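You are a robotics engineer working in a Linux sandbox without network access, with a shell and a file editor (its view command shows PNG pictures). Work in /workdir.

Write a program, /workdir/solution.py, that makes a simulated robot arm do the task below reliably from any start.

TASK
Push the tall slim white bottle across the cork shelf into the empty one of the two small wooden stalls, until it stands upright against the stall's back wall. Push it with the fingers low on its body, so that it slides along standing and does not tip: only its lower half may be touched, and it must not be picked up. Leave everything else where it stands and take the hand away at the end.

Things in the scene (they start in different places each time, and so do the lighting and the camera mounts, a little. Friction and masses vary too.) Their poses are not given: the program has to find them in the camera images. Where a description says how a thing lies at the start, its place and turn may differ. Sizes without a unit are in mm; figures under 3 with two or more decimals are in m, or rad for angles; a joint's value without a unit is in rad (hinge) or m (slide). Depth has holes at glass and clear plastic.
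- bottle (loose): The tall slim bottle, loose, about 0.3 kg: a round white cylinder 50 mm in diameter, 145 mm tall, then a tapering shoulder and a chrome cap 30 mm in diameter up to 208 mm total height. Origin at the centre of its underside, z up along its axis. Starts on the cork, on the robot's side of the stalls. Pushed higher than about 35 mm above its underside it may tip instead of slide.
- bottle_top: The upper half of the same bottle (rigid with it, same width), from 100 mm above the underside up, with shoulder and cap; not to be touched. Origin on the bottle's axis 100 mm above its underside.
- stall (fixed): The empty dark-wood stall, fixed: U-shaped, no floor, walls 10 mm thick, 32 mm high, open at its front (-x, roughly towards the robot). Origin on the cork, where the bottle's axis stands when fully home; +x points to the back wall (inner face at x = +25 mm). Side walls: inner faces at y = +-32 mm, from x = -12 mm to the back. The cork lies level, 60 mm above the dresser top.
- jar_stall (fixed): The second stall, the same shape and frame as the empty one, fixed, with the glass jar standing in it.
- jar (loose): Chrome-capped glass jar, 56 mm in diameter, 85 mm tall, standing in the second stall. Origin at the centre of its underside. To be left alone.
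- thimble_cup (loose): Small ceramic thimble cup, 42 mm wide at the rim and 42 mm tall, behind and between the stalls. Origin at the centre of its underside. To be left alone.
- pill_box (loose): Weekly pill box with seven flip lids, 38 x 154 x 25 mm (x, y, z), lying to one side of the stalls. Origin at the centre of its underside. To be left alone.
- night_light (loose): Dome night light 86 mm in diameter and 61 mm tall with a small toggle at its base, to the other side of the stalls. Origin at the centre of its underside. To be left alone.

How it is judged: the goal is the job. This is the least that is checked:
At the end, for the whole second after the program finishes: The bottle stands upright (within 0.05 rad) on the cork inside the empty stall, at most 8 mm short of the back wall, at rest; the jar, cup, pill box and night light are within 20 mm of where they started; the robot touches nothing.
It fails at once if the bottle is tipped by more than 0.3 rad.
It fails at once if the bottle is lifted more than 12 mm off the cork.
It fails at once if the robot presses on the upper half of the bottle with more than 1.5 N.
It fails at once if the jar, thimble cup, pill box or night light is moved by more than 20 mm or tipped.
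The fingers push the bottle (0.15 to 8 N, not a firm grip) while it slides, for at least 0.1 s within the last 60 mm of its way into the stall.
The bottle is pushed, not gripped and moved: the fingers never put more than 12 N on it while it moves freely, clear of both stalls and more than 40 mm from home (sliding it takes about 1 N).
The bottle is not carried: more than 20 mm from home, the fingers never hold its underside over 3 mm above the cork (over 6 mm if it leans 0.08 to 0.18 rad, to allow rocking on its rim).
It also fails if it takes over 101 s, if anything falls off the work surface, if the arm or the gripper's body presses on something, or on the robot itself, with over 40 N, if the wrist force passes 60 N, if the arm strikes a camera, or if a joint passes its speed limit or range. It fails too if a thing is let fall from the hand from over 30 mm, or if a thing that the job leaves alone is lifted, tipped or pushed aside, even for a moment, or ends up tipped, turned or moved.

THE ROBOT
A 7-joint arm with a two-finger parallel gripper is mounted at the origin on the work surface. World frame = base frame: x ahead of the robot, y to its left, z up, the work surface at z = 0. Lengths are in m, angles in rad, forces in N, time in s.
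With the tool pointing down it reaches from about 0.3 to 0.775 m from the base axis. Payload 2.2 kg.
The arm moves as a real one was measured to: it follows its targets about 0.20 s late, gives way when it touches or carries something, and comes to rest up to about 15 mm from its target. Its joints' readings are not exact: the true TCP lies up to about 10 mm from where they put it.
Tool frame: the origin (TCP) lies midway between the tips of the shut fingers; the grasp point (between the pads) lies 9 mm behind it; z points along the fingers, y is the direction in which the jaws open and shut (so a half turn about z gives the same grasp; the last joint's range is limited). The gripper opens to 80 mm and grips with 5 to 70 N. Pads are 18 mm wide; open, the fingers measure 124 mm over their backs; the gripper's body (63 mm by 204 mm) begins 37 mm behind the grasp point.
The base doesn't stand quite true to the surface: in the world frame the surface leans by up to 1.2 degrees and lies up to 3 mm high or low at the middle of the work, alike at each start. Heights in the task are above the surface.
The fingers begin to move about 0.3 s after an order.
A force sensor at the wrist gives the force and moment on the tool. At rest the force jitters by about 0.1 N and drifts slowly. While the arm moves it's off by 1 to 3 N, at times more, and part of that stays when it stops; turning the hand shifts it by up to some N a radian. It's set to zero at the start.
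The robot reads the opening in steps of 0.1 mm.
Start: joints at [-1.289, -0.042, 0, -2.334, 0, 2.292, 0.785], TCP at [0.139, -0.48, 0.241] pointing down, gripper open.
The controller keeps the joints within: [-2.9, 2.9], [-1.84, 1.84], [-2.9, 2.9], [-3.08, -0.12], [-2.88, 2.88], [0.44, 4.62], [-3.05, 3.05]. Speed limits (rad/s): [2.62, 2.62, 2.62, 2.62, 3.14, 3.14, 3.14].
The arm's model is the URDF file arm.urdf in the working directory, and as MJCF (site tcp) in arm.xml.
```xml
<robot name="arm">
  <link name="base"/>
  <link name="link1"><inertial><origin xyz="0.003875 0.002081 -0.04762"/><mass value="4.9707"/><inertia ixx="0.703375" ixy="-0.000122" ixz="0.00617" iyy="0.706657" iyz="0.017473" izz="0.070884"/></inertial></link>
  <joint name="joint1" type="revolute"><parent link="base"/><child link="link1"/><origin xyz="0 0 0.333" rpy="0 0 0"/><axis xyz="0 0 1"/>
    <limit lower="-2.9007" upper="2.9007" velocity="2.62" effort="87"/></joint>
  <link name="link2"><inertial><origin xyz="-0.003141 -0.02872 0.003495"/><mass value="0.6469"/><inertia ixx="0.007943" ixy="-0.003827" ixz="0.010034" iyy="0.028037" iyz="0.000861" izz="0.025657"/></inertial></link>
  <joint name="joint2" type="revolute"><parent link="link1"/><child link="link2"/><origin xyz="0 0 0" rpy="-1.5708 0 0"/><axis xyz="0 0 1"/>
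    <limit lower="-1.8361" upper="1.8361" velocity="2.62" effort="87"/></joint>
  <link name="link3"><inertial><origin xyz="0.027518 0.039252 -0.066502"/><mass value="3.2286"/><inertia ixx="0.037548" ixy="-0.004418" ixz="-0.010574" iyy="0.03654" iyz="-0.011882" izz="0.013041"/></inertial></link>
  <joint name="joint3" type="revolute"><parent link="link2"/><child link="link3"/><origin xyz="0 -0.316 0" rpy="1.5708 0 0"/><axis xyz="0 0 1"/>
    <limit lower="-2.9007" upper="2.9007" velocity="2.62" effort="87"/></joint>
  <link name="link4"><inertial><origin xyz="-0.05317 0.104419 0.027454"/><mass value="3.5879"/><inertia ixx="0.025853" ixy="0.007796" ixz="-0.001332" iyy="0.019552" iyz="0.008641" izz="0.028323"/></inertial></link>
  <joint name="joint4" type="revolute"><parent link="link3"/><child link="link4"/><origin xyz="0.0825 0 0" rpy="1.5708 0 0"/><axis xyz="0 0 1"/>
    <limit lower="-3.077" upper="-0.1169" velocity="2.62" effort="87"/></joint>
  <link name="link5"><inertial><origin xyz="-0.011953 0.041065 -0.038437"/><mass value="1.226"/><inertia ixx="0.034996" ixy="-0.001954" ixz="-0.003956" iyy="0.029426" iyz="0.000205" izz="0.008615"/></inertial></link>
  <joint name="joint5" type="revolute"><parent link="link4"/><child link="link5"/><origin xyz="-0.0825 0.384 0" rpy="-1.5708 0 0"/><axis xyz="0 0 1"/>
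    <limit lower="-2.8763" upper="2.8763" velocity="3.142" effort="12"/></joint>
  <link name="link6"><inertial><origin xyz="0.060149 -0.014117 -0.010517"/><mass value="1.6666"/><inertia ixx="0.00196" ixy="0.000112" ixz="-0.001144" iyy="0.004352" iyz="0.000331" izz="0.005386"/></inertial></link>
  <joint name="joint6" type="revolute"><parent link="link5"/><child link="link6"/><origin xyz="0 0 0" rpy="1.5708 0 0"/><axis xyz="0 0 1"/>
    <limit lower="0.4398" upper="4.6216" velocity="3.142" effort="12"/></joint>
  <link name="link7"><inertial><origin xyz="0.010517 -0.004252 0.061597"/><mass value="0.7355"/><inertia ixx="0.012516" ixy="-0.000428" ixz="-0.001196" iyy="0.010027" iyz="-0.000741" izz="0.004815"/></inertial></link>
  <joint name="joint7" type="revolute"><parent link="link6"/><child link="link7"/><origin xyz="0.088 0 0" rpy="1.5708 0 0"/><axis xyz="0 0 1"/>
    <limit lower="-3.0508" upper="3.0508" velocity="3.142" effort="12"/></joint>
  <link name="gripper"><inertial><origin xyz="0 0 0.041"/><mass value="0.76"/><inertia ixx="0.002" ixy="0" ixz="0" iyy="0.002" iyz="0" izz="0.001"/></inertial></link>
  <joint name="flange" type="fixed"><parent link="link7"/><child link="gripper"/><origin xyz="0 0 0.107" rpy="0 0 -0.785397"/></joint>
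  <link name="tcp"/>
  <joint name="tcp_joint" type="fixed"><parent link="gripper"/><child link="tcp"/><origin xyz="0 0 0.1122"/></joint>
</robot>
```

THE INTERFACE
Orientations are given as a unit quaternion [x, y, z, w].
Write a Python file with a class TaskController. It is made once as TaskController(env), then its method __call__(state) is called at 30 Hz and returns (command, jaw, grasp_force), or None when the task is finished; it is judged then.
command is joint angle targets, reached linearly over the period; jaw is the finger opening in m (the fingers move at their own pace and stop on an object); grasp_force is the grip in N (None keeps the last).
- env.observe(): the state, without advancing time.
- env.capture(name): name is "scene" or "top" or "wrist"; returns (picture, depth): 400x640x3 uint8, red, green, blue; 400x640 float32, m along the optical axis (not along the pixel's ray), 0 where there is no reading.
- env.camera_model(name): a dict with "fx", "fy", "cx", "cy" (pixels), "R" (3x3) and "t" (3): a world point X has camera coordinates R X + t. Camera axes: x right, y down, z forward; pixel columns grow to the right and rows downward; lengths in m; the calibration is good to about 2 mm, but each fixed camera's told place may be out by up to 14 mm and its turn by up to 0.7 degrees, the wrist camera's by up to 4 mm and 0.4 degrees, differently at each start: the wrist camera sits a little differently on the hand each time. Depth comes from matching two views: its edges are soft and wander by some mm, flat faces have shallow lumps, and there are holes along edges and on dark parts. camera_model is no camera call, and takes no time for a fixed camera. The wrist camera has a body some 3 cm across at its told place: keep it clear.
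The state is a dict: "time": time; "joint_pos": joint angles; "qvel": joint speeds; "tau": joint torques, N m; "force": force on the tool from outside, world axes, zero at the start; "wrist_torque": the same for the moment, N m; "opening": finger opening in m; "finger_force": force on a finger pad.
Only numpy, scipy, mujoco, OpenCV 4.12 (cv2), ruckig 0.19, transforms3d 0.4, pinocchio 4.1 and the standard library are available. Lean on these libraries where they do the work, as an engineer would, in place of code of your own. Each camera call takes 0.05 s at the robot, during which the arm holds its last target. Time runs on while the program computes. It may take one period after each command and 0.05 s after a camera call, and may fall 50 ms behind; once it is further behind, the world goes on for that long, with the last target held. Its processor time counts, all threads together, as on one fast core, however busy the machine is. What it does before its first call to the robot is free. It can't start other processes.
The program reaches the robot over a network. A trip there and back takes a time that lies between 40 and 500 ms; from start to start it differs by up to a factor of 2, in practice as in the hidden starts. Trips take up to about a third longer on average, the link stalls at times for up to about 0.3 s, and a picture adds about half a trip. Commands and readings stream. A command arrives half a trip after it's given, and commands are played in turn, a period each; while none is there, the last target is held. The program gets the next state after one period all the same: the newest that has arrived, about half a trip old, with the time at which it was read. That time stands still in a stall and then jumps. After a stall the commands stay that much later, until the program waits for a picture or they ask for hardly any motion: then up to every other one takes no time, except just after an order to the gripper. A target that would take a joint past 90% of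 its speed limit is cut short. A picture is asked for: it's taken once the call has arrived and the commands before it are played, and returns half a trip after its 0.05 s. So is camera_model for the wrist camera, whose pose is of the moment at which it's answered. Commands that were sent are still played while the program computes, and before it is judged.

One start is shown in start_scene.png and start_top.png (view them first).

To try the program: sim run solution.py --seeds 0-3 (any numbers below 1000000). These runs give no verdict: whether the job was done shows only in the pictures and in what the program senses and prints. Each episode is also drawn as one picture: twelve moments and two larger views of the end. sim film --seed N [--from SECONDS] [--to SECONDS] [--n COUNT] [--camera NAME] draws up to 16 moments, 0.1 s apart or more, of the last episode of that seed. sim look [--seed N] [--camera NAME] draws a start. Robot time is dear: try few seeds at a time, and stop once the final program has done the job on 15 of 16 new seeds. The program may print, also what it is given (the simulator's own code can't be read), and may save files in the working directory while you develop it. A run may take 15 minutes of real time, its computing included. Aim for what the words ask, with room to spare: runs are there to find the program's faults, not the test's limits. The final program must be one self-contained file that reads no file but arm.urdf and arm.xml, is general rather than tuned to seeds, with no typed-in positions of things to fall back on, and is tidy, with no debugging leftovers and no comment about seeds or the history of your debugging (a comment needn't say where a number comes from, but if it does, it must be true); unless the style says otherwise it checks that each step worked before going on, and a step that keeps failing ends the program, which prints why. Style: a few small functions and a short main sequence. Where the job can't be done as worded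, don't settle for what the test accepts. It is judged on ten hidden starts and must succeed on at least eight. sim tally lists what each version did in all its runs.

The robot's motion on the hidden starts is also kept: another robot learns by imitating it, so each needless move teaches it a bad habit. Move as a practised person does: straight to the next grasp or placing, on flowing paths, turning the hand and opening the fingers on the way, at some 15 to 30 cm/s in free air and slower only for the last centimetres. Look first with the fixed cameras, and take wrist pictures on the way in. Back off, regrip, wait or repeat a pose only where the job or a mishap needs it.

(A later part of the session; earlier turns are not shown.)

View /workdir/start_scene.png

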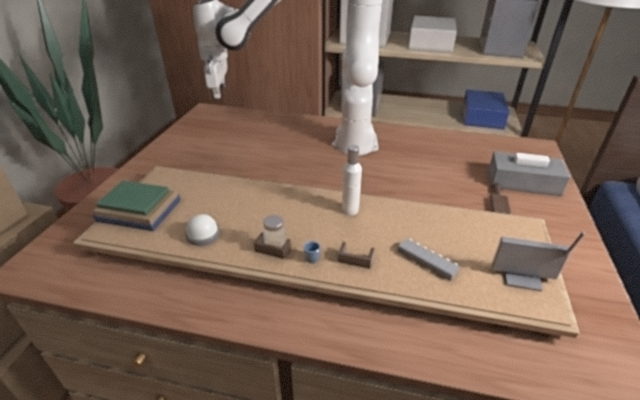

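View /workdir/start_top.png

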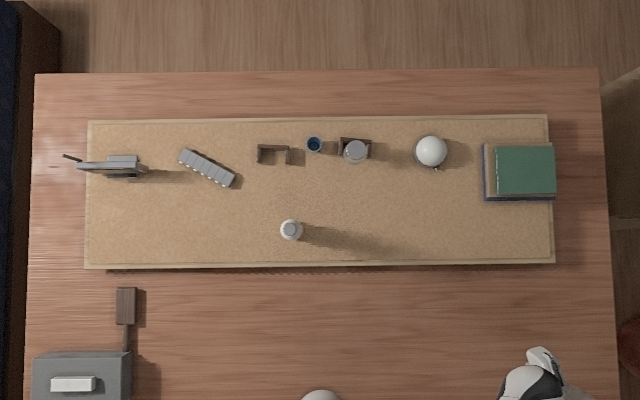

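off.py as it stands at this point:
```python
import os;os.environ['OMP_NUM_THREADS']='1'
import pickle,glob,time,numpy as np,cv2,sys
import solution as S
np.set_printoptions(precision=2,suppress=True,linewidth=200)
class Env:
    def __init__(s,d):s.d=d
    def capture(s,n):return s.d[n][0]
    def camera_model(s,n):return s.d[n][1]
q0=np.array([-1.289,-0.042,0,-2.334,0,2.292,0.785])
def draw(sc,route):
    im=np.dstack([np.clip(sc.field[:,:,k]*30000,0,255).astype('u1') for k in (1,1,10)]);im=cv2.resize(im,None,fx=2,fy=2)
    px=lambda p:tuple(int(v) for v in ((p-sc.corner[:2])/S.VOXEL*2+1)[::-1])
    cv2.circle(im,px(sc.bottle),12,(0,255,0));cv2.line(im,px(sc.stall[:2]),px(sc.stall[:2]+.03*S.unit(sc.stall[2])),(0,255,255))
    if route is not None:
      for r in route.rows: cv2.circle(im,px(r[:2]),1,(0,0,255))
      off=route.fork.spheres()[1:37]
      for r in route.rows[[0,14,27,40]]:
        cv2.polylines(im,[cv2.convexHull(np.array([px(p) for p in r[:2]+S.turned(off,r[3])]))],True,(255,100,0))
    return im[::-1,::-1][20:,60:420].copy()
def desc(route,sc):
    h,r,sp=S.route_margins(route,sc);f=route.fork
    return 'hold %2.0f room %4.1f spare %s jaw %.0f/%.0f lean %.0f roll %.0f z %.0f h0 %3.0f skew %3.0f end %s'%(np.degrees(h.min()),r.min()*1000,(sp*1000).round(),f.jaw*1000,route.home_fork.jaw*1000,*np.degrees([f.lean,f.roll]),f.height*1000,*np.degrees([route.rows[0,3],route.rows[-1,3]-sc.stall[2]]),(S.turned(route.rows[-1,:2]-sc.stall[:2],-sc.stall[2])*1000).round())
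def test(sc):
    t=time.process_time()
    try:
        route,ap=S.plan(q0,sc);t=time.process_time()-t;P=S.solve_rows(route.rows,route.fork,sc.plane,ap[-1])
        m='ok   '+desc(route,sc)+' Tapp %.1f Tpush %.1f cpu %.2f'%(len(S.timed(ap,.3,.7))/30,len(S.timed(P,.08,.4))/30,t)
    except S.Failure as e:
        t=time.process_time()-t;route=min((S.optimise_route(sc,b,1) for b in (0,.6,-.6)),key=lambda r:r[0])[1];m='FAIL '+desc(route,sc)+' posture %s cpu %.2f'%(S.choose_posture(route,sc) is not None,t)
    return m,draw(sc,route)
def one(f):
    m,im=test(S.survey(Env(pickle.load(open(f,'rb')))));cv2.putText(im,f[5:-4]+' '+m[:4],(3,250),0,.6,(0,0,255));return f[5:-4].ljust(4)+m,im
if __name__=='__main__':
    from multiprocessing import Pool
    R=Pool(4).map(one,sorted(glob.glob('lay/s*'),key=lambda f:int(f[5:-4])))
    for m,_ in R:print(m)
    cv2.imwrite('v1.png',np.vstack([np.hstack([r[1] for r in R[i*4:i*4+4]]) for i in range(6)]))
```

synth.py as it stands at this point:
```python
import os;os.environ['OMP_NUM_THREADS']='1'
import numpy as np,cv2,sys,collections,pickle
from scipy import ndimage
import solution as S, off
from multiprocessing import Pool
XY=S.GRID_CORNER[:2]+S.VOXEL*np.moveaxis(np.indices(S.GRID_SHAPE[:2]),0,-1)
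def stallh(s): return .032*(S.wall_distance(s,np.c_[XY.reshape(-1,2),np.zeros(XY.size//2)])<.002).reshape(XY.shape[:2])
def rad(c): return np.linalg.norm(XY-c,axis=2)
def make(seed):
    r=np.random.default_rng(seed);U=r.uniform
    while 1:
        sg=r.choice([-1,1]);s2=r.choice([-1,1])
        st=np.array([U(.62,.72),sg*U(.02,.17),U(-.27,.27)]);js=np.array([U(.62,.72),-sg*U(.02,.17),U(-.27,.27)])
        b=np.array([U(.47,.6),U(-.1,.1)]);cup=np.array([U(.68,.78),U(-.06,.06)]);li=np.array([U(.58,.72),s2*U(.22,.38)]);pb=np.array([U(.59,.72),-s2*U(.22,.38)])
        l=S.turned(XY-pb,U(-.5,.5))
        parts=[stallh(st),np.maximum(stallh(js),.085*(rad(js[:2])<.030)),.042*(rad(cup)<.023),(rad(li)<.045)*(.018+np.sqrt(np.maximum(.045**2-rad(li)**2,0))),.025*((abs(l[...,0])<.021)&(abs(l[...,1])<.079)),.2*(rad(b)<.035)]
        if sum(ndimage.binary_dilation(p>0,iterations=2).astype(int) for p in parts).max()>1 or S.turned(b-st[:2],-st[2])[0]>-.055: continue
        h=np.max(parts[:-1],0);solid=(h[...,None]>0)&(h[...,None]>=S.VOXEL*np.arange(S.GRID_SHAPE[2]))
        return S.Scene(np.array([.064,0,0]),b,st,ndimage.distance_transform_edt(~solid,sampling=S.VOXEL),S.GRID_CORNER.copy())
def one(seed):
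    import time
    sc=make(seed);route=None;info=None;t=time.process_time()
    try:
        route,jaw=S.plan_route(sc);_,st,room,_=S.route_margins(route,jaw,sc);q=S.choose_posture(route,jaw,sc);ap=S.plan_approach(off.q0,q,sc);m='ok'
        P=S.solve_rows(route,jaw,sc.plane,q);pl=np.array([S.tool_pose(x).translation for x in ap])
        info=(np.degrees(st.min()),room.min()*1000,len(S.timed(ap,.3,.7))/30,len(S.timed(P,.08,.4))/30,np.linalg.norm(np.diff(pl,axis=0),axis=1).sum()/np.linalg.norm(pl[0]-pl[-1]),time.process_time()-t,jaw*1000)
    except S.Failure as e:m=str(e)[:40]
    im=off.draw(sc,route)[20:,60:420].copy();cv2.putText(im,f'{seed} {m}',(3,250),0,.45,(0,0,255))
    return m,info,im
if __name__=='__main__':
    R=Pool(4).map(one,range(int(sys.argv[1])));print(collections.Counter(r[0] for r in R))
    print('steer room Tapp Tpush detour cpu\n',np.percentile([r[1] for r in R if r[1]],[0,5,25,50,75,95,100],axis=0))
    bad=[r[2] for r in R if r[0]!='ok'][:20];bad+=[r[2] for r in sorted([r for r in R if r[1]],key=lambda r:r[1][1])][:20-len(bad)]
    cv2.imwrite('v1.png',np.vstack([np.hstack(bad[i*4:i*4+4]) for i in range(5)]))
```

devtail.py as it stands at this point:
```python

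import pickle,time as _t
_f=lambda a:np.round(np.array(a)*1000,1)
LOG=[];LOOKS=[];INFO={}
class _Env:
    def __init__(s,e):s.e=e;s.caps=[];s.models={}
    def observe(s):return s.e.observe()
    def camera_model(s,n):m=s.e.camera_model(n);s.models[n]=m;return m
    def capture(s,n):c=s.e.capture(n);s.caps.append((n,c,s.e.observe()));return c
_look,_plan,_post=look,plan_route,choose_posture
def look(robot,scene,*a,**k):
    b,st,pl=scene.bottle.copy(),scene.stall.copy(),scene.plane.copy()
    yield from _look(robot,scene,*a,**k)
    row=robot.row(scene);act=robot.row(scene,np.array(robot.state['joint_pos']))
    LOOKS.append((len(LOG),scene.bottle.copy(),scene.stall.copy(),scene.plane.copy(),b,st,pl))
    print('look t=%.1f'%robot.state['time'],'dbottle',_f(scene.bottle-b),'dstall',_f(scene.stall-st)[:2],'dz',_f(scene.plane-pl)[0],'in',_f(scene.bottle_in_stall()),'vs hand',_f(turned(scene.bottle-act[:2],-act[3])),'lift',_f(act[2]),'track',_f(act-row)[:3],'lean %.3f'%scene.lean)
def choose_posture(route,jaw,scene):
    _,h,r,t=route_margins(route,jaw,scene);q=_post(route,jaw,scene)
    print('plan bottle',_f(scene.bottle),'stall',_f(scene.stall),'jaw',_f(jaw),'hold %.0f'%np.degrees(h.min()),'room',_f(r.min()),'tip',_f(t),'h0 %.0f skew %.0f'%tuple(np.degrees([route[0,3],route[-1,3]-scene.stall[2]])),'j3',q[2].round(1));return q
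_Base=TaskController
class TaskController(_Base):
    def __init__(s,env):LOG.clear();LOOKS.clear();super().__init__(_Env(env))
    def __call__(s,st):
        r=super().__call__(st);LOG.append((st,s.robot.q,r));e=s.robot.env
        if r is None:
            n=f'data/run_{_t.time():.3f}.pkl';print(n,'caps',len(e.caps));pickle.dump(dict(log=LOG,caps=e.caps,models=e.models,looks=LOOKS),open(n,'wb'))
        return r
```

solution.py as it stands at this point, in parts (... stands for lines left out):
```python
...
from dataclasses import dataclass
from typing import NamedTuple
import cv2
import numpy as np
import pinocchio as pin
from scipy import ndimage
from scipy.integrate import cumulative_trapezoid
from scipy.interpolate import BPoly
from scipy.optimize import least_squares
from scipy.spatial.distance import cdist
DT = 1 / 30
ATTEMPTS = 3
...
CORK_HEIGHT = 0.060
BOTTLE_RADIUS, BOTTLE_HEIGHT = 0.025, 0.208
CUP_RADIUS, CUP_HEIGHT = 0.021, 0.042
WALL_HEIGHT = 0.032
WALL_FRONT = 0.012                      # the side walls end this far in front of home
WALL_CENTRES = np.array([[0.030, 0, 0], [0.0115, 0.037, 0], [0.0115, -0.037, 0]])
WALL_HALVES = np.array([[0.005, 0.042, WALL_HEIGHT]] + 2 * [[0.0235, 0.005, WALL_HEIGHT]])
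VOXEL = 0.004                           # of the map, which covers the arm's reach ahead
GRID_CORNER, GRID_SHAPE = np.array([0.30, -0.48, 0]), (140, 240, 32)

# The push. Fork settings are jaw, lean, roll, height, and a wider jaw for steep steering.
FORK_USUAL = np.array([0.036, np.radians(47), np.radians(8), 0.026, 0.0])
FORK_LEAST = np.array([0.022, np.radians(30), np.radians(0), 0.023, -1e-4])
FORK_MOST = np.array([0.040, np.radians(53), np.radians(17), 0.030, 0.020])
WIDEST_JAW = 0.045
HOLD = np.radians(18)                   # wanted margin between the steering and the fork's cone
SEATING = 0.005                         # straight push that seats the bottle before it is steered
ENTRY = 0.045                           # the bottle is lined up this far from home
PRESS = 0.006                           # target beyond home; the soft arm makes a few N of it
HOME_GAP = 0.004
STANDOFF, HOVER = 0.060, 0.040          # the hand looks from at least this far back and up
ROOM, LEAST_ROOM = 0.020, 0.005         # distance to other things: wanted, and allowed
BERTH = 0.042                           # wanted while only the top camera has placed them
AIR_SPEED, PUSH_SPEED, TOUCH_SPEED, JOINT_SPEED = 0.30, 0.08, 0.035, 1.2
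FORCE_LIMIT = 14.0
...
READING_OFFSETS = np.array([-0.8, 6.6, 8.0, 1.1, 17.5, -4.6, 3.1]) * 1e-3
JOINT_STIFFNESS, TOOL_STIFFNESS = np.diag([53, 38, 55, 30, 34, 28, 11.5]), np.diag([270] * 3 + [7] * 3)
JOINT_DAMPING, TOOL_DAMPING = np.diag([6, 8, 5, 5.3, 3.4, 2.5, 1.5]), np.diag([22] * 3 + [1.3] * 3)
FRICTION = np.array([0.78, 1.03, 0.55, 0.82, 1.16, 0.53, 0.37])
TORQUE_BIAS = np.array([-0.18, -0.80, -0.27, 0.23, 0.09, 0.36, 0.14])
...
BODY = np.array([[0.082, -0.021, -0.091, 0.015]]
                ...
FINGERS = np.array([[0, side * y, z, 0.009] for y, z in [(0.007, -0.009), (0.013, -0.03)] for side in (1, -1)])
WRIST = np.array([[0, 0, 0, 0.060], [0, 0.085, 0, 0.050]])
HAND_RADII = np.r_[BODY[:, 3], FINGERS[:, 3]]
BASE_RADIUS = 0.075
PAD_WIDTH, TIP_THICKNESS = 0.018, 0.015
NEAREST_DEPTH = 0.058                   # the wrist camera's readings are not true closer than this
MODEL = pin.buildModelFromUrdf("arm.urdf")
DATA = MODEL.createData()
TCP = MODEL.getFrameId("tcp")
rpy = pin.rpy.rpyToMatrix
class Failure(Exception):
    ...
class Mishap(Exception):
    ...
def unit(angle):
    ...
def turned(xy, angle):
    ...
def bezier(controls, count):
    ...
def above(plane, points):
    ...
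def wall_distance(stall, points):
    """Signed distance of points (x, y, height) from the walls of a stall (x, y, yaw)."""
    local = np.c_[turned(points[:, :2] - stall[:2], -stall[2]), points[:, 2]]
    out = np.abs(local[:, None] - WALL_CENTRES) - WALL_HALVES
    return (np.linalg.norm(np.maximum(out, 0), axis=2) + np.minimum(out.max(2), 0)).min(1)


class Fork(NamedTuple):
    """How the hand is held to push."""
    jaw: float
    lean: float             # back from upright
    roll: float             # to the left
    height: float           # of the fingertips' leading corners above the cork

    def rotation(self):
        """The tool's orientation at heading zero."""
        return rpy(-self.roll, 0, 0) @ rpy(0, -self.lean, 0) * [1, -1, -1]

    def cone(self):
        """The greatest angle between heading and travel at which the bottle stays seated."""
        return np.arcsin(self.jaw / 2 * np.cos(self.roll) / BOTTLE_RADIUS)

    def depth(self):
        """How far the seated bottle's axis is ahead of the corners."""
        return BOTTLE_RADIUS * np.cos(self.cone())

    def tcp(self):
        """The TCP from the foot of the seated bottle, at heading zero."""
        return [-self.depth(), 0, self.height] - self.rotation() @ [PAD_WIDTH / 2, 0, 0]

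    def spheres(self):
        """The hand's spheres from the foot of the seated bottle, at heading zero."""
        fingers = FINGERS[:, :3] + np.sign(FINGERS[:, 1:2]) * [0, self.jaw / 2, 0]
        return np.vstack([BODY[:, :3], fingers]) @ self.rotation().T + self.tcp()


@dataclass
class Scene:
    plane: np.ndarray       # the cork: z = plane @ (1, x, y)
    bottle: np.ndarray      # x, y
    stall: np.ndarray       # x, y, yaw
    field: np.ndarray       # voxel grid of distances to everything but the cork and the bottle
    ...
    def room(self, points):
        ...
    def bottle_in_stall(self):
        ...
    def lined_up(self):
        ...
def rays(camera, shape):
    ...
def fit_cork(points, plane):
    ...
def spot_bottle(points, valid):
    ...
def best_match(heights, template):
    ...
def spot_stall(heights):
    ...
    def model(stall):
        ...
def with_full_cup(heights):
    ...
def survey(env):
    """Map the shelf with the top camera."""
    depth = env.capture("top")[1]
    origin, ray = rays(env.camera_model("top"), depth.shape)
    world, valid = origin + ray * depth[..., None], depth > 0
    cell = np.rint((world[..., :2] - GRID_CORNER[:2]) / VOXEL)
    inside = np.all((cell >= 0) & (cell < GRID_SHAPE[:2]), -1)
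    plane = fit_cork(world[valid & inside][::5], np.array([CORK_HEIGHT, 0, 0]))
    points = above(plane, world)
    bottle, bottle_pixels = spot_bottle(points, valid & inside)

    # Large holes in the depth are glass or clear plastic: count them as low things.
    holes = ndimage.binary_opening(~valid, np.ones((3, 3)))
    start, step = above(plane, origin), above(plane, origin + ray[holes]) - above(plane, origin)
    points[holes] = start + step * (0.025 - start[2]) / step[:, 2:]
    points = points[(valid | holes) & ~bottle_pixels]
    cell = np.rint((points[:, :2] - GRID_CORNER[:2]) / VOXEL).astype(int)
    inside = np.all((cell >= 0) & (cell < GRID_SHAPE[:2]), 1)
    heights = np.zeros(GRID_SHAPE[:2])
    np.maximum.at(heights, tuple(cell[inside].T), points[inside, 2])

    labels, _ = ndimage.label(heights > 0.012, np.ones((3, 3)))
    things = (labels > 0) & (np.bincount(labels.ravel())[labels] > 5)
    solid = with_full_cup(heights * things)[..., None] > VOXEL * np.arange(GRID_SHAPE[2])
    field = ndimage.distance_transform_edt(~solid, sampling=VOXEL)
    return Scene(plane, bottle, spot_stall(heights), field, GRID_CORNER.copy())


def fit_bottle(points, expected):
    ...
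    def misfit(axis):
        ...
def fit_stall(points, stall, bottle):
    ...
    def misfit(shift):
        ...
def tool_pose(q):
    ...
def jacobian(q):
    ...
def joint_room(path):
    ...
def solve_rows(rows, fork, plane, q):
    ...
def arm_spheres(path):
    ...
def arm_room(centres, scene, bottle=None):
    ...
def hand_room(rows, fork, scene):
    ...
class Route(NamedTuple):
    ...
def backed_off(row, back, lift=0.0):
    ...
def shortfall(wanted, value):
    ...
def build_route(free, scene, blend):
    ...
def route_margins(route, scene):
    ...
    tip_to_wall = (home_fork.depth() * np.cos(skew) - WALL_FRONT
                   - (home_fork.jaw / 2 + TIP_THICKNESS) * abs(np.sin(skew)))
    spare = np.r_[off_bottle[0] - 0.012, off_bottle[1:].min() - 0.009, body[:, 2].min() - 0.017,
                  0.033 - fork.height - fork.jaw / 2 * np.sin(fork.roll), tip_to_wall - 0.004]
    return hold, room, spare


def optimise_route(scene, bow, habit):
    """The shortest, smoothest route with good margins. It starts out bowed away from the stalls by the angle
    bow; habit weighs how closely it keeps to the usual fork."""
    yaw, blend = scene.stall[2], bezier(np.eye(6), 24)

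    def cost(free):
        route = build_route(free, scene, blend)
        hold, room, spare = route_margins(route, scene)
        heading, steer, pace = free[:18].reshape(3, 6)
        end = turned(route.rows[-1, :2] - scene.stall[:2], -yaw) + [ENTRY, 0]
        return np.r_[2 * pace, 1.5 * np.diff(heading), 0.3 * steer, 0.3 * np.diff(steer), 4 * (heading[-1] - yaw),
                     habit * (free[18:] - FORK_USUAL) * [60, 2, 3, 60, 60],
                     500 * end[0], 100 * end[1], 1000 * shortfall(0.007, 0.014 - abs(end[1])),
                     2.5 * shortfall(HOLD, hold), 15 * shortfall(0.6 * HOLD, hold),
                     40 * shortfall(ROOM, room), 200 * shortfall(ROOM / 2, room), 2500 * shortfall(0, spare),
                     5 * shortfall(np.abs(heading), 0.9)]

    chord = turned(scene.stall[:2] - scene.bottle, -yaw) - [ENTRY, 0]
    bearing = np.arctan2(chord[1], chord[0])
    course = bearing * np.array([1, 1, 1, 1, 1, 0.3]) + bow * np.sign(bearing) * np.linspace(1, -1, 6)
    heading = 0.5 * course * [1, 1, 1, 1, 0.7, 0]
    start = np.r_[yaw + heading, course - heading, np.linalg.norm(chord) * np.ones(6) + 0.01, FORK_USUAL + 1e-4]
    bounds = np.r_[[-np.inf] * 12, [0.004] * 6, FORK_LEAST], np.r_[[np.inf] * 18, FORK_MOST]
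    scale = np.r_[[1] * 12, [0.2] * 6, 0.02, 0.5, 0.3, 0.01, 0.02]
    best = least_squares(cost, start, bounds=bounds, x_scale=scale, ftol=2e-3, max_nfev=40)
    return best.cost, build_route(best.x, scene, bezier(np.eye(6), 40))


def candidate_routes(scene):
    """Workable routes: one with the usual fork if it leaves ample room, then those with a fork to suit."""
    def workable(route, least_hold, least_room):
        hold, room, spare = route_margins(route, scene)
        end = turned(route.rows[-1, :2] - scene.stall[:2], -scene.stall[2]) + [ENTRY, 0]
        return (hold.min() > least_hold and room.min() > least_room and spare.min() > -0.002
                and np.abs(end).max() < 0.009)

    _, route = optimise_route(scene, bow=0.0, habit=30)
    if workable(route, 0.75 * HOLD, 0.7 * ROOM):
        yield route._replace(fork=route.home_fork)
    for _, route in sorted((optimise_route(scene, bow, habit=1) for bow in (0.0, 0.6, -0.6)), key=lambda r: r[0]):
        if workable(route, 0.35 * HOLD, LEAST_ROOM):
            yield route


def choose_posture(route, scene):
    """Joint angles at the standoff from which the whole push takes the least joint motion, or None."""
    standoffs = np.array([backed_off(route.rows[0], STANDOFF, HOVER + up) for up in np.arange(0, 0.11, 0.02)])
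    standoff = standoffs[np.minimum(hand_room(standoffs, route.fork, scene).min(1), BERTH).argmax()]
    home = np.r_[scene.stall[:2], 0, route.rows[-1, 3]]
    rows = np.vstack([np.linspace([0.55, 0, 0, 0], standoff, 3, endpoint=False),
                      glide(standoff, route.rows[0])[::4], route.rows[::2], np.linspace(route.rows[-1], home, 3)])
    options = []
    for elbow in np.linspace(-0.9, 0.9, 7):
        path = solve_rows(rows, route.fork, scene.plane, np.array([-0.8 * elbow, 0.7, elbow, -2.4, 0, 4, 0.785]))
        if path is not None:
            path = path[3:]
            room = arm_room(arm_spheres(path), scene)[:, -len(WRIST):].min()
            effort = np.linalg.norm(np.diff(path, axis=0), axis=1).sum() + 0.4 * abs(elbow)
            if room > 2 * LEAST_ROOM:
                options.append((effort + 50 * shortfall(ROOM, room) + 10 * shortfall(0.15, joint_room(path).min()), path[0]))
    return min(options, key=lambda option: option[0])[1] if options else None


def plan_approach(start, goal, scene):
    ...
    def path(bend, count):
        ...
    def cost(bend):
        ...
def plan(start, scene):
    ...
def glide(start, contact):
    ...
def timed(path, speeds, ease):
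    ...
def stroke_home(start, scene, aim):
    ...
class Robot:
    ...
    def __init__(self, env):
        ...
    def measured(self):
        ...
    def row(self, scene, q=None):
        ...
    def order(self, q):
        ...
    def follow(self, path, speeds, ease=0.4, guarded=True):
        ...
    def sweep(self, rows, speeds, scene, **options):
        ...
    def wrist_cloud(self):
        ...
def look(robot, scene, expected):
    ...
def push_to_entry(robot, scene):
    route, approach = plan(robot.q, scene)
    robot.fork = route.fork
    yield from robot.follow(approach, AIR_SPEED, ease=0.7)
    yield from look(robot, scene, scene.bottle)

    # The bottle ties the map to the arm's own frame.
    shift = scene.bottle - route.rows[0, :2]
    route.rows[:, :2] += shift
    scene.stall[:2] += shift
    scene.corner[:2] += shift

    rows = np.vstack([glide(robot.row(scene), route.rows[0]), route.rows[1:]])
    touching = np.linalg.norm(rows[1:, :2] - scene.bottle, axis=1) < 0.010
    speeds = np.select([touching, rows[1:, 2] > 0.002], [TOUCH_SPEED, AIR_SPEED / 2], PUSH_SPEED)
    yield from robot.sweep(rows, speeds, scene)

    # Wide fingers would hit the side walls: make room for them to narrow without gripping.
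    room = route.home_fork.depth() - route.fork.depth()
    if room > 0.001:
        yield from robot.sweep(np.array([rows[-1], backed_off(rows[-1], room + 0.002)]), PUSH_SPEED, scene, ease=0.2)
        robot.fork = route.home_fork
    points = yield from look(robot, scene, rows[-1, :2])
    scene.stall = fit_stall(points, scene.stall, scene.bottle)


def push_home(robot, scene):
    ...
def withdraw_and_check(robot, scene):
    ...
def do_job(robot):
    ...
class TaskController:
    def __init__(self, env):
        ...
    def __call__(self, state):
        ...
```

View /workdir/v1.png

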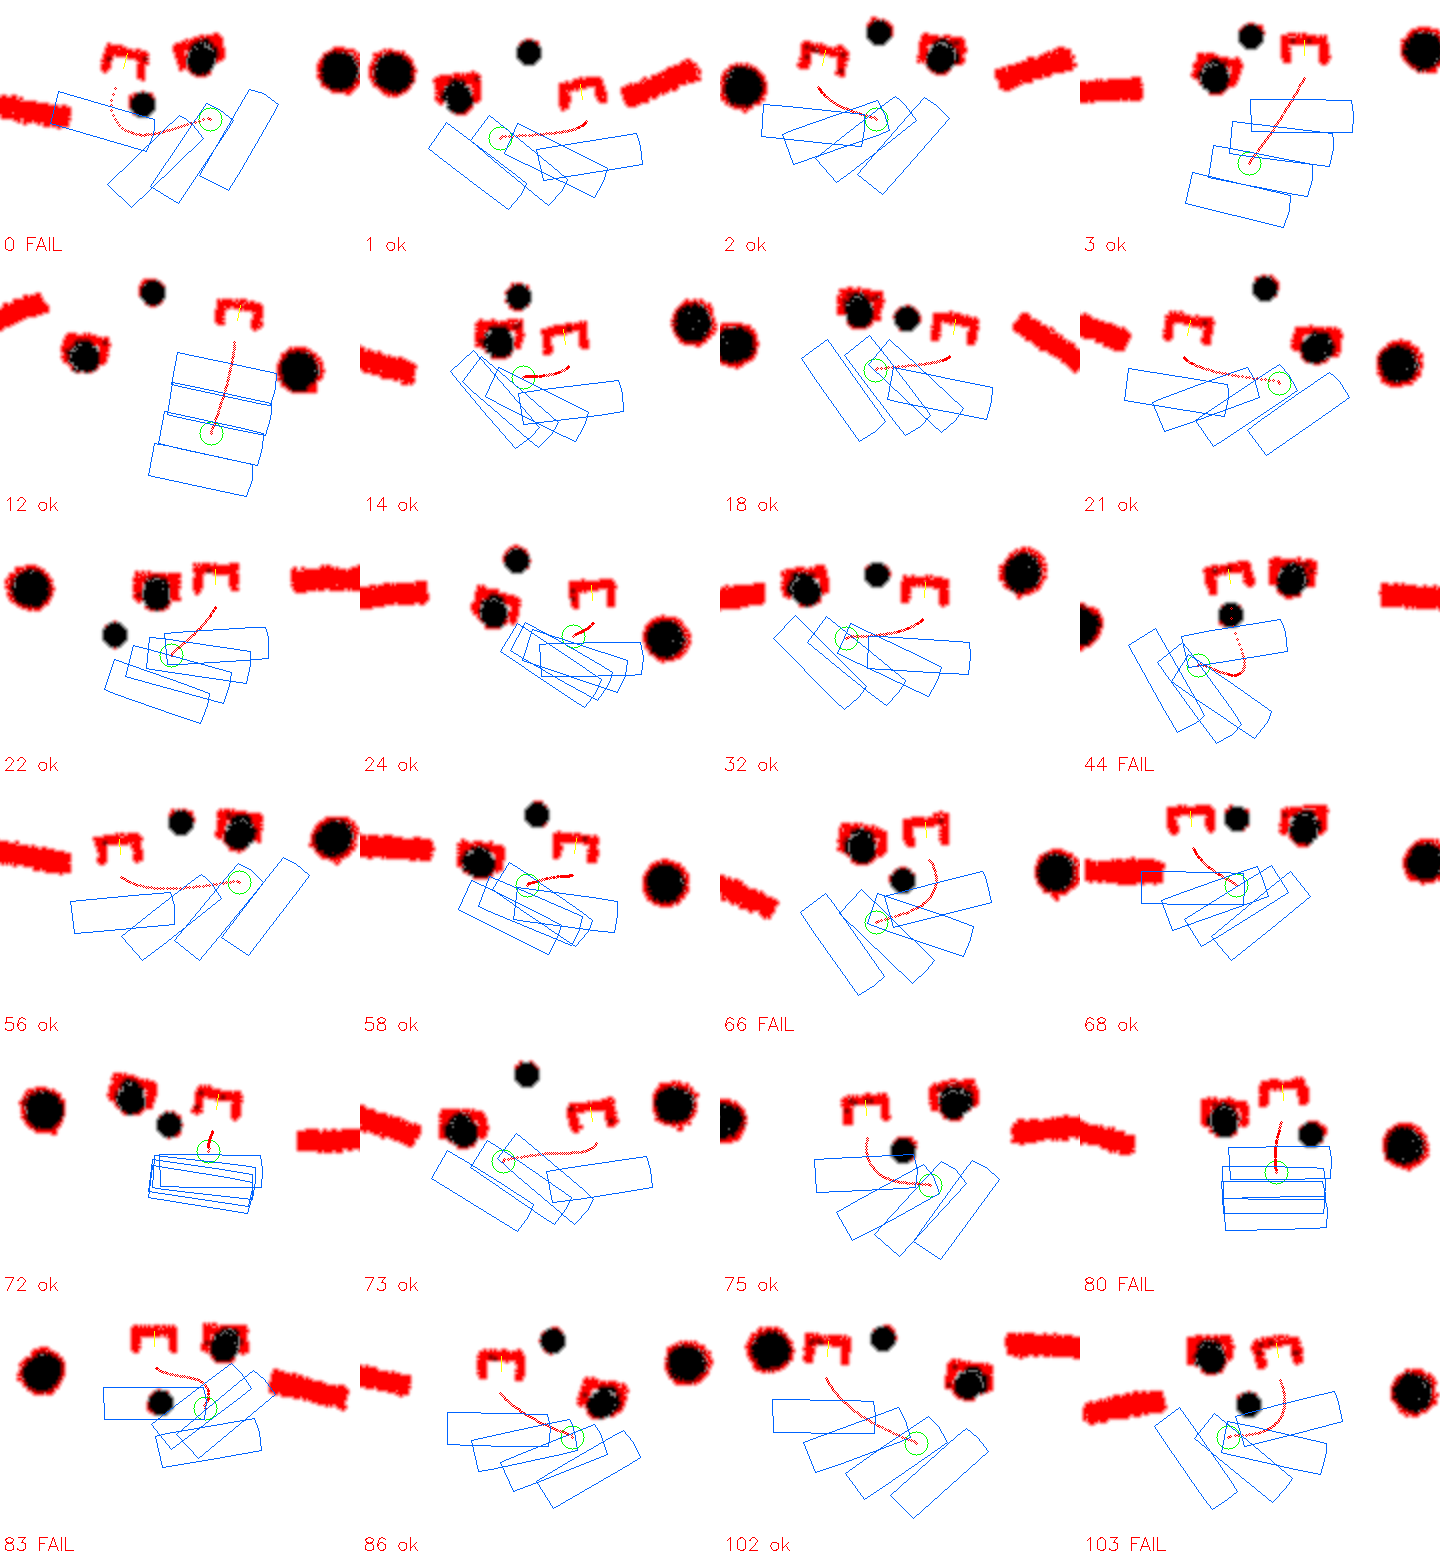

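```bash
cd /workdir; python - <<'E'
s=open('solution.py').read()
def R(a,b):
    global s
    assert a in s,a
    s=s.replace(a,b)
R("FORK_LEAST = np.array([0.022, np.radians(30), np.radians(0), 0.023, -1e-4])","FORK_UPRIGHT = np.array([0.028, np.radians(32), np.radians(14), 0.028, 0.0])      # passes over low things\nFORK_LEAST = np.array([0.022, np.radians(27), np.radians(0), 0.023, -1e-4])")
R("np.radians(47), np.radians(8), 0.026","np.radians(48), np.radians(8), 0.026")
R("def optimise_route(scene, bow, habit):","def optimise_route(scene, bow, settings, habit):")
R("""It starts out bowed away from the stalls by the angle
    bow; habit weighs how closely it keeps to the usual fork.""","""The search starts from a path bowed by the angle
    bow and from the given fork settings; habit weighs how closely it keeps to those.""")
R("habit * (free[18:] - FORK_USUAL)","habit * (free[18:] - settings)");R("FORK_USUAL + 1e-4","settings + 1e-4")
a=s.index("    _, route = optimise_route(scene, bow=0.0");b=s.index("def choose_posture")
s=s[:a]+'''    _, route = optimise_route(scene, 0.0, FORK_USUAL, habit=30)
    if workable(route, 0.75 * HOLD, 0.7 * ROOM):
        yield route._replace(fork=route.home_fork)
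    for settings in (FORK_USUAL, FORK_UPRIGHT):
        found = [optimise_route(scene, bow, settings, habit=1) for bow in (0.0, 0.7, -0.7)]
        for _, route in sorted(found, key=lambda result: result[0]):
            if workable(route, 0.35 * HOLD, LEAST_ROOM):
                yield route


'''+s[b:]
open('solution.py','w').write(s)
E
sed -i 's/S.optimise_route(sc,b,1) for b in (0,.6,-.6)/S.optimise_route(sc,b,S.FORK_UPRIGHT,1) for b in (0,.7,-.7)/' off.py; python off.py | egrep '^(0|44|66|75|80|83|103|58|68) '
```

```text
0   FAIL hold 10 room  0.0 spare [-0. -0.  0.  0.  0.] jaw 45/34 lean 39 roll 15 z 27 h0  59 skew   4 end [-45.   8.] posture True cpu 1.37
44  FAIL hold 11 room -25.0 spare [-0.  0.  8. -0. -0.] jaw 32/32 lean 30 roll 16 z 29 h0 -47 skew  -7 end [-48.   7.] posture True cpu 1.47
58  ok   hold 10 room  6.5 spare [-0.  6.  2.  2. -0.] jaw 45/37 lean 52 roll 7 z 28 h0 -26 skew  -2 end [-43.   6.] Tapp 3.0 Tpush 2.0 cpu 1.14
66  FAIL hold 12 room  0.0 spare [ 0.  7.  5. -0. -0.] jaw 27/27 lean 37 roll 14 z 30 h0 -55 skew  10 end [-46.  -2.] posture True cpu 1.08
68  FAIL hold 18 room  4.0 spare [-0.  1. 11. -0.  5.] jaw 22/22 lean 27 roll 16 z 30 h0  52 skew  -3 end [-45.   3.] posture True cpu 1.00
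75  ok   hold 14 room  9.6 spare [-0.  5.  2.  1. -0.] jaw 39/35 lean 42 roll 13 z 28 h0  54 skew  -4 end [-45.   3.] Tapp 2.5 Tpush 2.8 cpu 0.97
80  FAIL hold 13 room  0.0 spare [ 6. 13.  0.  2.  5.] jaw 22/22 lean 44 roll 13 z 29 h0  -1 skew   4 end [-45.   7.] posture True cpu 1.03
83  FAIL hold 10 room -9.0 spare [-0. -0.  6. -0. -0.] jaw 37/33 lean 32 roll 16 z 28 h0   8 skew  -6 end [-43.  -7.] posture True cpu 1.64
103 FAIL hold 12 room  0.0 spare [ 1. 11.  7.  1. -0.] jaw 36/28 lean 50 roll 7 z 30 h0 -55 skew   9 end [-45.   1.] posture True cpu 1.05
```

```bash
cd /workdir; cat > brute.py <<'E'
from off import *
import itertools
from scipy.optimize import differential_evolution as de
class FB(S.Fork):
    def rotation(s): return S.rpy(-s.roll,0,0)@S.rpy(0,-s.lean,0)*[-1,1,-1]
    def tcp(s): return [-s.depth(),0,s.height]+s.rotation()@[.009,0,0]
def one(n):
  sc=S.survey(Env(pickle.load(open(f'lay/s{n}.pkl','rb'))));out=str(n)
  for F in (S.Fork,FB):
    def f(x):
        k=F(*x[:4]);yaw=sc.stall[2];rows=np.array([np.r_[sc.stall[:2]+S.turned(np.array([-b,x[5]*b/.045]),yaw),0,yaw+x[4]] for b in (.07,.045,.03,.015,0)])
        r=S.hand_room(rows,k,sc);b=k.spheres()[:37];ob=np.linalg.norm(b[:,:2],axis=1)-.025-S.BODY[:,3]
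        tip=k.depth()*np.cos(x[4])-.012-(k.jaw/2+.015)*abs(np.sin(x[4]))
        sp=np.r_[ob[0]-.01,ob[1:].min()-.007,(b[:,2]-S.BODY[:,3]).min()-.015,.033-k.height-k.jaw/2*abs(np.sin(k.roll)),tip-.002]
        return -min(r[:,:37].min(),r[:2].min(),(sc.room(rows[:2,:3])-.025).min())+5*S.shortfall(0,sp).sum()
    r=de(f,[(.022,.04),(.45,.95),(-.3,.3),(.023,.03),(-.3,.3),(-.008,.008)],maxiter=60,seed=0,polish=False)
    out+=' | room %.1f jaw %.0f lean %.0f roll %.0f z %.0f skew %.0f lat %.0f'%(-r.fun*1000,r.x[0]*1000,*np.degrees(r.x[1:3]),r.x[3]*1000,np.degrees(r.x[4]),r.x[5]*1000)
  return out
from multiprocessing import Pool
print('\n'.join(Pool(4).map(one,[0,66,68,75,80,83,103,22])))
E
python brute.py
```

```text
0 | room 10.2 jaw 22 lean 50 roll 1 z 30 skew -17 lat 8 | room 10.2 jaw 23 lean 30 roll 2 z 28 skew -7 lat 8
66 | room -0.0 jaw 25 lean 39 roll 12 z 28 skew -0 lat -2 | room 15.9 jaw 24 lean 29 roll -16 z 24 skew 7 lat -4
68 | room 22.5 jaw 22 lean 54 roll -9 z 30 skew 13 lat 1 | room 22.5 jaw 25 lean 35 roll -5 z 24 skew 6 lat 1
75 | room 21.4 jaw 27 lean 32 roll 15 z 26 skew -13 lat 1 | room 21.4 jaw 23 lean 36 roll 15 z 28 skew -12 lat 1
80 | room 6.6 jaw 22 lean 42 roll 16 z 30 skew 9 lat 8 | room 6.6 jaw 22 lean 42 roll 16 z 30 skew 9 lat 8
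83 | room -5.3 jaw 39 lean 45 roll 11 z 27 skew 3 lat -0 | room -5.0 jaw 40 lean 33 roll -14 z 24 skew 3 lat 0
103 | room -0.0 jaw 36 lean 54 roll 7 z 30 skew -1 lat -6 | room 19.3 jaw 31 lean 31 roll -11 z 29 skew 8 lat -0
22 | room 23.6 jaw 23 lean 40 roll 13 z 29 skew 15 lat -2 | room 23.5 jaw 22 lean 34 roll -15 z 27 skew 8 lat -2
```

```bash
cd /workdir; python - <<'E'
s=open('solution.py').read()
def R(a,b):
    global s
    assert a in s,a
    s=s.replace(a,b)
R("    field = ndimage.distance_transform_edt(~solid, sampling=VOXEL)\n","    inside_by = np.maximum(ndimage.distance_transform_cdt(solid) - 1, 0)\n    field = VOXEL * (ndimage.distance_transform_edt(~solid) - inside_by)\n")
R("voxel grid of distances","voxel grid of signed distances")
R("    for settings in (FORK_USUAL, FORK_UPRIGHT):","    for settings in (FORK_USUAL, *FORK_SPECIAL):")
R("FORK_UPRIGHT = np.array([0.028, np.radians(32), np.radians(14), 0.028, 0.0])      # passes over low things","FORK_SPECIAL = np.array([[0.028, np.radians(34), np.radians(15), 0.028, 0.0],     # high on the right\n                         [0.028, np.radians(52), np.radians(1), 0.029, 0.0]])     # high on the left")
open('solution.py','w').write(s)
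s=open('synth.py').read()
a=s.index('def one')
s=s[:a].replace("ndimage.distance_transform_edt(~solid,sampling=S.VOXEL)","S.VOXEL*(ndimage.distance_transform_edt(~solid)-np.maximum(ndimage.distance_transform_cdt(solid)-1,0))")+'''def one(seed):
    return off.test(make(seed))
if __name__=='__main__':
    import re
    R=Pool(4).map(one,range(int(sys.argv[1])));print(collections.Counter(r[0][:4] for r in R))
    ok=[r[0] for r in R if r[0][:2]=='ok']
    for k in('hold','room','Tapp','Tpush','cpu'):print(k,np.percentile([float(re.search(k+r' +(\\S+)',m)[1]) for m in ok],[0,5,25,50,75,95,100]))
    print('two jaws',np.mean([int(a)-int(b)>1 for a,b in (re.search(r'jaw (\\d+)/(\\d+)',m).groups() for m in ok)]))
    for i,r in enumerate(R):
        if r[0][:2]!='ok':print(i,r[0])
'''
open('synth.py','w').write(s)
E
sed -i 's/S.FORK_UPRIGHT/S.FORK_USUAL/' off.py; python off.py; python synth.py 200
```

```text
0   FAIL hold 10 room -3.7 spare [-0.  6.  3. -0. -0.] jaw 40/35 lean 45 roll 11 z 29 h0  68 skew  -4 end [-44.   7.] posture True cpu 1.92
1   ok   hold 14 room 14.0 spare [ 0.  6. -0.  3. -0.] jaw 45/38 lean 51 roll 9 z 26 h0 -38 skew  -1 end [-45.   0.] Tapp 4.3 Tpush 3.3 cpu 0.76
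2   ok   hold 17 room 10.2 spare [-0. 10.  6.  2. -0.] jaw 38/34 lean 50 roll 7 z 29 h0  47 skew   4 end [-45.  -1.] Tapp 2.8 Tpush 2.5 cpu 0.62
3   ok   hold 18 room 21.3 spare [-0. 10.  3.  4.  1.] jaw 36/36 lean 48 roll 8 z 26 h0 -15 skew  -1 end [-45.   0.] Tapp 2.8 Tpush 3.0 cpu 0.24
12  ok   hold 20 room 14.0 spare [ 0.  9.  3.  2. -0.] jaw 35/35 lean 46 roll 10 z 28 h0 -15 skew  -4 end [-45.   0.] Tapp 2.6 Tpush 2.8 cpu 0.65
14  ok   hold 13 room 15.4 spare [-0.  6. -0.  3. -0.] jaw 45/38 lean 50 roll 9 z 27 h0 -48 skew  -1 end [-45.   1.] Tapp 3.2 Tpush 2.2 cpu 0.88
18  ok   hold 15 room 18.9 spare [-0. 10.  3.  4. -0.] jaw 36/36 lean 48 roll 8 z 26 h0 -55 skew  -3 end [-45.   1.] Tapp 3.8 Tpush 3.0 cpu 0.26
21  ok   hold 14 room 13.9 spare [ 0.  6. -0.  2. -0.] jaw 45/38 lean 50 roll 9 z 27 h0  35 skew   1 end [-45.  -1.] Tapp 2.6 Tpush 3.5 cpu 0.70
22  ok   hold 18 room 10.1 spare [ 4. 12.  2.  4. -0.] jaw 38/35 lean 53 roll 6 z 26 h0 -19 skew   3 end [-45.   1.] Tapp 2.9 Tpush 2.2 cpu 0.90
24  ok   hold 18 room 17.2 spare [-0.  8.  3.  1. -0.] jaw 38/37 lean 46 roll 10 z 28 h0 -35 skew  -2 end [-45.   1.] Tapp 2.8 Tpush 1.6 cpu 0.72
32  ok   hold 17 room 18.4 spare [ 0.  6. -0.  4. -0.] jaw 44/39 lean 51 roll 8 z 26 h0 -45 skew  -0 end [-45.   1.] Tapp 3.5 Tpush 2.7 cpu 0.63
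44  FAIL hold  7 room -22.6 spare [-0.  8.  4.  1.  1.] jaw 38/33 lean 46 roll 10 z 29 h0 -58 skew   4 end [-50.  -9.] posture True cpu 2.39
56  ok   hold 17 room 19.1 spare [ 0.  6.  0.  3. -0.] jaw 45/38 lean 50 roll 9 z 27 h0  52 skew   1 end [-45.  -0.] Tapp 2.8 Tpush 3.7 cpu 0.76
58  ok   hold  8 room  5.9 spare [ 2.  7.  0.  3. -0.] jaw 45/39 lean 53 roll 8 z 27 h0 -26 skew  -0 end [-43.   0.] Tapp 3.0 Tpush 2.1 cpu 0.93
66  FAIL hold 10 room -4.8 spare [ 1. 13. 12.  2. -0.] jaw 34/34 lean 52 roll 3 z 30 h0 -52 skew   5 end [-46.  -7.] posture True cpu 1.50
68  ok   hold 17 room  9.9 spare [-0. 15. 17.  3.  1.] jaw 31/31 lean 53 roll 0 z 30 h0  39 skew   4 end [-45.  -1.] Tapp 2.9 Tpush 2.0 cpu 0.73
72  ok   hold 28 room  9.6 spare [ 5. 14.  4.  4. -0.] jaw 31/30 lean 52 roll 6 z 27 h0  -8 skew   8 end [-45.   0.] Tapp 2.7 Tpush 1.0 cpu 0.59
73  ok   hold 10 room  7.8 spare [-0.  6.  1.  3. -0.] jaw 45/38 lean 51 roll 8 z 27 h0 -28 skew  -1 end [-45.   0.] Tapp 3.2 Tpush 3.5 cpu 0.67
75  ok   hold 15 room  9.7 spare [-0.  6.  3.  0. -0.] jaw 37/36 lean 43 roll 12 z 29 h0  55 skew  -3 end [-45.   2.] Tapp 2.6 Tpush 2.8 cpu 0.87
80  FAIL hold 16 room  2.9 spare [ 0. 10.  4.  2.  1.] jaw 27/27 lean 42 roll 12 z 28 h0   0 skew   7 end [-45.   7.] posture True cpu 1.52
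83  FAIL hold  9 room -8.6 spare [-0.  0. 11. -0.  0.] jaw 26/26 lean 27 roll 16 z 30 h0  27 skew -11 end [-40.  -4.] posture True cpu 2.39
86  ok   hold 18 room 18.2 spare [ 0.  6.  0.  4. -0.] jaw 44/39 lean 50 roll 8 z 26 h0  30 skew   0 end [-45.  -1.] Tapp 2.5 Tpush 2.6 cpu 0.50
102 ok   hold 18 room 20.1 spare [-0. 10.  3.  4. -0.] jaw 36/36 lean 48 roll 8 z 26 h0  42 skew   3 end [-45.  -1.] Tapp 2.6 Tpush 3.4 cpu 0.15
103 FAIL hold 10 room -5.2 spare [ 2. 17. 17.  3.  4.] jaw 26/26 lean 53 roll 0 z 30 h0 -63 skew  -2 end [-46.   5.] posture True cpu 1.43
Counter({'ok  ': 191, 'FAIL': 9})
hold [10.  16.  18.  18.  19.5 38.5 45. ]
room [ 5.3  9.3 18.3 19.8 20.6 21.4 22.1]
Tapp [2.3  2.4  2.6  2.8  3.   3.55 3.9 ]
Tpush [0.7  1.55 2.1  2.7  3.2  3.8  4.5 ]
cpu [0.13 0.14 0.16 0.19 0.49 0.81 1.05]
two jaws 0.16230366492146597
7 FAIL hold 18 room -4.3 spare [-0. 17. 19.  3. -0.] jaw 22/22 lean 51 roll 0 z 30 h0  48 skew  14 end [-45.  -7.] posture True cpu 1.76
55 FAIL hold 15 room -3.6 spare [-0. 16. 18.  3. -0.] jaw 24/22 lean 51 roll 0 z 30 h0  52 skew  13 end [-45.  -2.] posture True cpu 2.17
58 FAIL hold 16 room -1.0 spare [ 3. 12.  6.  1. -0.] jaw 33/27 lean 49 roll 8 z 30 h0  28 skew  10 end [-45.  -7.] posture True cpu 1.52
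110 FAIL hold 11 room  4.8 spare [-0. 12. 13.  2. -0.] jaw 37/22 lean 53 roll 2 z 30 h0  42 skew  13 end [-45.  -2.] posture True cpu 2.20
137 FAIL hold  8 room -23.5 spare [ 0.  0.  0. -0. -0.] jaw 45/30 lean 39 roll 15 z 27 h0 -52 skew  -8 end [-45.   9.] posture True cpu 2.04
179 FAIL hold 11 room -4.0 spare [-0.  9.  6.  0. -0.] jaw 29/26 lean 42 roll 12 z 30 h0  55 skew -10 end [-43.  -7.] posture True cpu 1.62
194 FAIL hold 10 room -8.1 spare [-0. 13. 15.  3. -0.] jaw 35/27 lean 53 roll 1 z 30 h0  54 skew  10 end [-43.  -8.] posture False cpu 2.02
197 FAIL hold 17 room -12.4 spare [-0. 17. 19.  3. -1.] jaw 22/22 lean 51 roll 0 z 30 h0  52 skew  14 end [-47.  -7.] posture True cpu 1.59
198 FAIL hold 14 room  2.6 spare [13. 18. -0.  1. -0.] jaw 22/22 lean 53 roll 9 z 30 h0   9 skew  13 end [-45.  -1.] posture True cpu 1.89
```

```bash
cd /workdir; sed -i 's/    if room > 0.001:/    if room > 0.002:/' solution.py
python - <<'E'
s=open('devtail.py').read()
a=s.index('_look,_plan');b=s.index('_Base=')
s=s[:a]+'''_look,_plan,_fs=look,plan,fit_stall
def look(robot,scene,expected):
    b,st,pl=np.array(expected),scene.stall.copy(),scene.plane.copy()
    r=yield from _look(robot,scene,expected)
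    row=robot.row(scene);act=robot.row(scene,robot.measured())
    LOOKS.append((len(LOG),scene.bottle.copy(),scene.stall.copy(),scene.plane.copy(),b,st,pl))
    print('look t=%.1f'%robot.state['time'],'dbottle',_f(scene.bottle-b),'dz',_f(scene.plane-pl)[0],'vs hand',_f(turned(scene.bottle-act[:2],-act[3])),'lift',_f(act[2]),'track',_f(act-row)[:3],'open',_f(robot.state['opening']),'lean %.3f'%scene.lean)
    return r
def fit_stall(p,st,b):
    r=_fs(p,st,b);print('   dstall',_f(r-st)[:2],'in',_f(turned(b-r[:2],-r[2])));return r
def plan(q,sc):
    route,ap=_plan(q,sc);h,r,sp=route_margins(route,sc);f=route.fork
    print('plan hold %2.0f room %4.1f jaw %.0f/%.0f lean %.0f roll %.0f z %.0f h0 %3.0f skew %3.0f j3 %.1f'%(np.degrees(h.min()),r.min()*1000,f.jaw*1000,route.home_fork.jaw*1000,*np.degrees([f.lean,f.roll]),f.height*1000,*np.degrees([route.rows[0,3],route.rows[-1,3]-sc.stall[2]]),ap[-1][2]));return route,ap
'''+s[b:]
open('devtail.py','w').write(s)
E
mv data/run_* old/; cat solution.py devtail.py > dev.py; sim run dev.py --seeds 14,56,58,68,73,75 2>&1 | tee o.txt
```

```text
seed 14: ran (14.32 s, 1.23 s of it while the program computed)
  peaks (forces smoothed over 0.04 s; joint_speed as a share of its limit): {'wrist_N': 5.38, 'joint_speed': 0.44}
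  printed:
    plan hold 13 room 15.4 jaw 45/38 lean 50 roll 9 z 27 h0 -48 skew  -1 j3 0.6
    look t=5.3 dbottle [  4.2 -14.1] dz -4.4 vs hand [73.2 -6.9] lift 41.2 track [ 1.1  0.8 -3.1] open 45.0 lean 0.002
    look t=9.4 dbottle [-1.8 -8. ] dz 0.6 vs hand [ 0.1 -5.8] lift -1.2 track [-0.7 -2.1 -0.6] open 44.3 lean 0.001
       dstall [-0.8 -1.2] in [-46.9  -5.7]
    look t=13.0 dbottle [-5.2 -2.1] dz -0.0 vs hand [74.5  1.5] lift 65.6 track [-1.6 -2.9  5.5] open 37.9 lean 0.002
       dstall [0.  0.8] in [-0.1  1.1]
    The bottle is 0.1 mm short of the back wall, 1.1 mm off centre, and leans 0.002 rad.
    Done.
    data/run_1799220834.713.pkl caps 4
seed 56: ran (15.01 s, 1.12 s of it while the program computed)
  peaks (forces smoothed over 0.04 s; joint_speed as a share of its limit): {'wrist_N': 7.47, 'joint_speed': 0.47}
  printed:
    plan hold 17 room 19.1 jaw 45/38 lean 50 roll 9 z 27 h0  52 skew   1 j3 -0.6
    look t=4.7 dbottle [-3.1  7.6] dz 0.3 vs hand [61.2  8.7] lift 39.0 track [ 3.5  1.  -0.7] open 45.0 lean 0.003
    look t=10.2 dbottle [2.  3.2] dz 1.4 vs hand [4.8 3. ] lift -2.1 track [-0.6  0.  -0.7] open 44.3 lean 0.004
       dstall [-3.9  2.4] in [-39.   0.]
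    look t=13.6 dbottle [-2.1 -3.8] dz -0.3 vs hand [76.8 -3.3] lift 65.9 track [-1.2 -0.2  5.6] open 38.0 lean 0.003
       dstall [ 0.6 -0.4] in [ 0.8 -6. ]
    The bottle is -0.8 mm short of the back wall, -6.0 mm off centre, and leans 0.003 rad.
    Done.
    data/run_1799220835.286.pkl caps 4
seed 58: ran (13.45 s, 1.24 s of it while the program computed)
  peaks (forces smoothed over 0.04 s; joint_speed as a share of its limit): {'wrist_N': 5.3, 'joint_speed': 0.46}
  printed:
    plan hold  8 room  5.9 jaw 45/39 lean 53 roll 8 z 27 h0 -26 skew  -0 j3 0.4
    look t=5.0 dbottle [1.5 8.4] dz 9.5 vs hand [59.2  5.7] lift 24.1 track [-0.1  3.4 -6.4] open 45.0 lean 0.002
    look t=8.8 dbottle [ 3.9 -5.3] dz 0.3 vs hand [ 6.6 -1.8] lift -1.4 track [-0.6 -3.  -1.2] open 44.6 lean 0.003
       dstall [-5.2  0.1] in [-33.6  -4.1]
    look t=12.1 dbottle [-3.6  0.2] dz -0.1 vs hand [75.2  1.7] lift 66.0 track [-0.9 -1.3  5.9] open 39.4 lean 0.001
       dstall [-0.  -0.6] in [0.1 2.6]
    The bottle is -0.1 mm short of the back wall, 2.6 mm off centre, and leans 0.001 rad.
    Done.
    data/run_1799220834.689.pkl caps 4
seed 68: ran (13.05 s, 1.19 s of it while the program computed)
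  peaks (forces smoothed over 0.04 s; joint_speed as a share of its limit): {'wrist_N': 7.47, 'joint_speed': 0.38}
  printed:
    plan hold 18 room  9.8 jaw 33/33 lean 53 roll 0 z 30 h0  37 skew   3 j3 -0.0
    look t=4.9 dbottle [-17.3  -8.5] dz -2.2 vs hand [39.1  5.5] lift 35.1 track [ 2.9 -0.4 -7.1] open 32.6 lean 0.001
    look t=8.2 dbottle [0.6 3.7] dz -0.7 vs hand [0.7 2.3] lift -0.1 track [ 0.2  1.4 -0.8] open 32.6 lean 0.002
       dstall [-4.  -0.6] in [-40.2   3.4]
    look t=11.7 dbottle [-5.1 -3.1] dz -0.0 vs hand [73.9 -1.8] lift 65.7 track [-1.3 -0.7  5.7] open 32.6 lean 0.001
       dstall [-0.3  0.9] in [ 0.4 -5.9]
    The bottle is -0.4 mm short of the back wall, -5.9 mm off centre, and leans 0.001 rad.
    Done.
    data/run_1799220834.304.pkl caps 4
seed 73: ran (15.11 s, 0.86 s of it while the program computed)
  peaks (forces smoothed over 0.04 s; joint_speed as a share of its limit): {'wrist_N': 6.51, 'joint_speed': 0.4}
  printed:
    plan hold 10 room  7.8 jaw 45/38 lean 51 roll 8 z 27 h0 -28 skew  -1 j3 0.7
    look t=4.9 dbottle [5.5 5.3] dz -5.3 vs hand [63.3  4. ] lift 42.0 track [ 1.   3.7 -3.4] open 45.0 lean 0.002
    look t=10.2 dbottle [-1.2 -5.8] dz 1.5 vs hand [ 0.6 -3.9] lift -1.8 track [-0.4 -1.7 -0.3] open 43.9 lean 0.003
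       dstall [-2.3 -2. ] in [-44.5  -3.5]
    look t=13.7 dbottle [-4.4  0.1] dz -0.2 vs hand [76.   3.6] lift 65.7 track [-2.  -3.   5.4] open 37.6 lean 0.002
       dstall [-0.1  0.3] in [1.  3.6]
    The bottle is -1.0 mm short of the back wall, 3.6 mm off centre, and leans 0.002 rad.
    Done.
    data/run_1799220843.706.pkl caps 4
seed 75: ran (13.8 s, 1.02 s of it while the program computed)
  peaks (forces smoothed over 0.04 s; joint_speed as a share of its limit): {'wrist_N': 9.06, 'joint_speed': 0.38}
  printed:
    plan hold 14 room 10.1 jaw 38/35 lean 42 roll 13 z 29 h0  54 skew  -4 j3 -0.7
    look t=4.4 dbottle [ 8.2 -1.4] dz 12.7 vs hand [60.8 -3.9] lift 24.0 track [ 5.1 -0.3 -3.3] open 38.1 lean 0.005
    look t=8.7 dbottle [-1.8  3.8] dz 0.9 vs hand [-3.1  1.2] lift -0.6 track [1.3 2.7 0.3] open 38.1 lean 0.003
       dstall [2.2 4.9] in [-49.2   2.3]
    look t=12.4 dbottle [-8.6 -2.4] dz 1.0 vs hand [70.7 -1.9] lift 64.2 track [-1.4  0.1  5.3] open 38.1 lean 0.003
       dstall [ 0.6 -0.3] in [-0.6 -2.5]
    The bottle is 0.6 mm short of the back wall, -2.5 mm off centre, and leans 0.003 rad.
    Done.
    data/run_1799220843.629.pkl caps 4
seed 14 drawn, picture: /workdir/pics/film_38_14.png
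seed 56 drawn, picture: /workdir/pics/film_38_56.png
seed 58 drawn, picture: /workdir/pics/film_38_58.png
seed 68 drawn, picture: /workdir/pics/film_38_68.png
seed 73 drawn, picture: /workdir/pics/film_38_73.png
seed 75 drawn, picture: /workdir/pics/film_38_75.png
6 run
```

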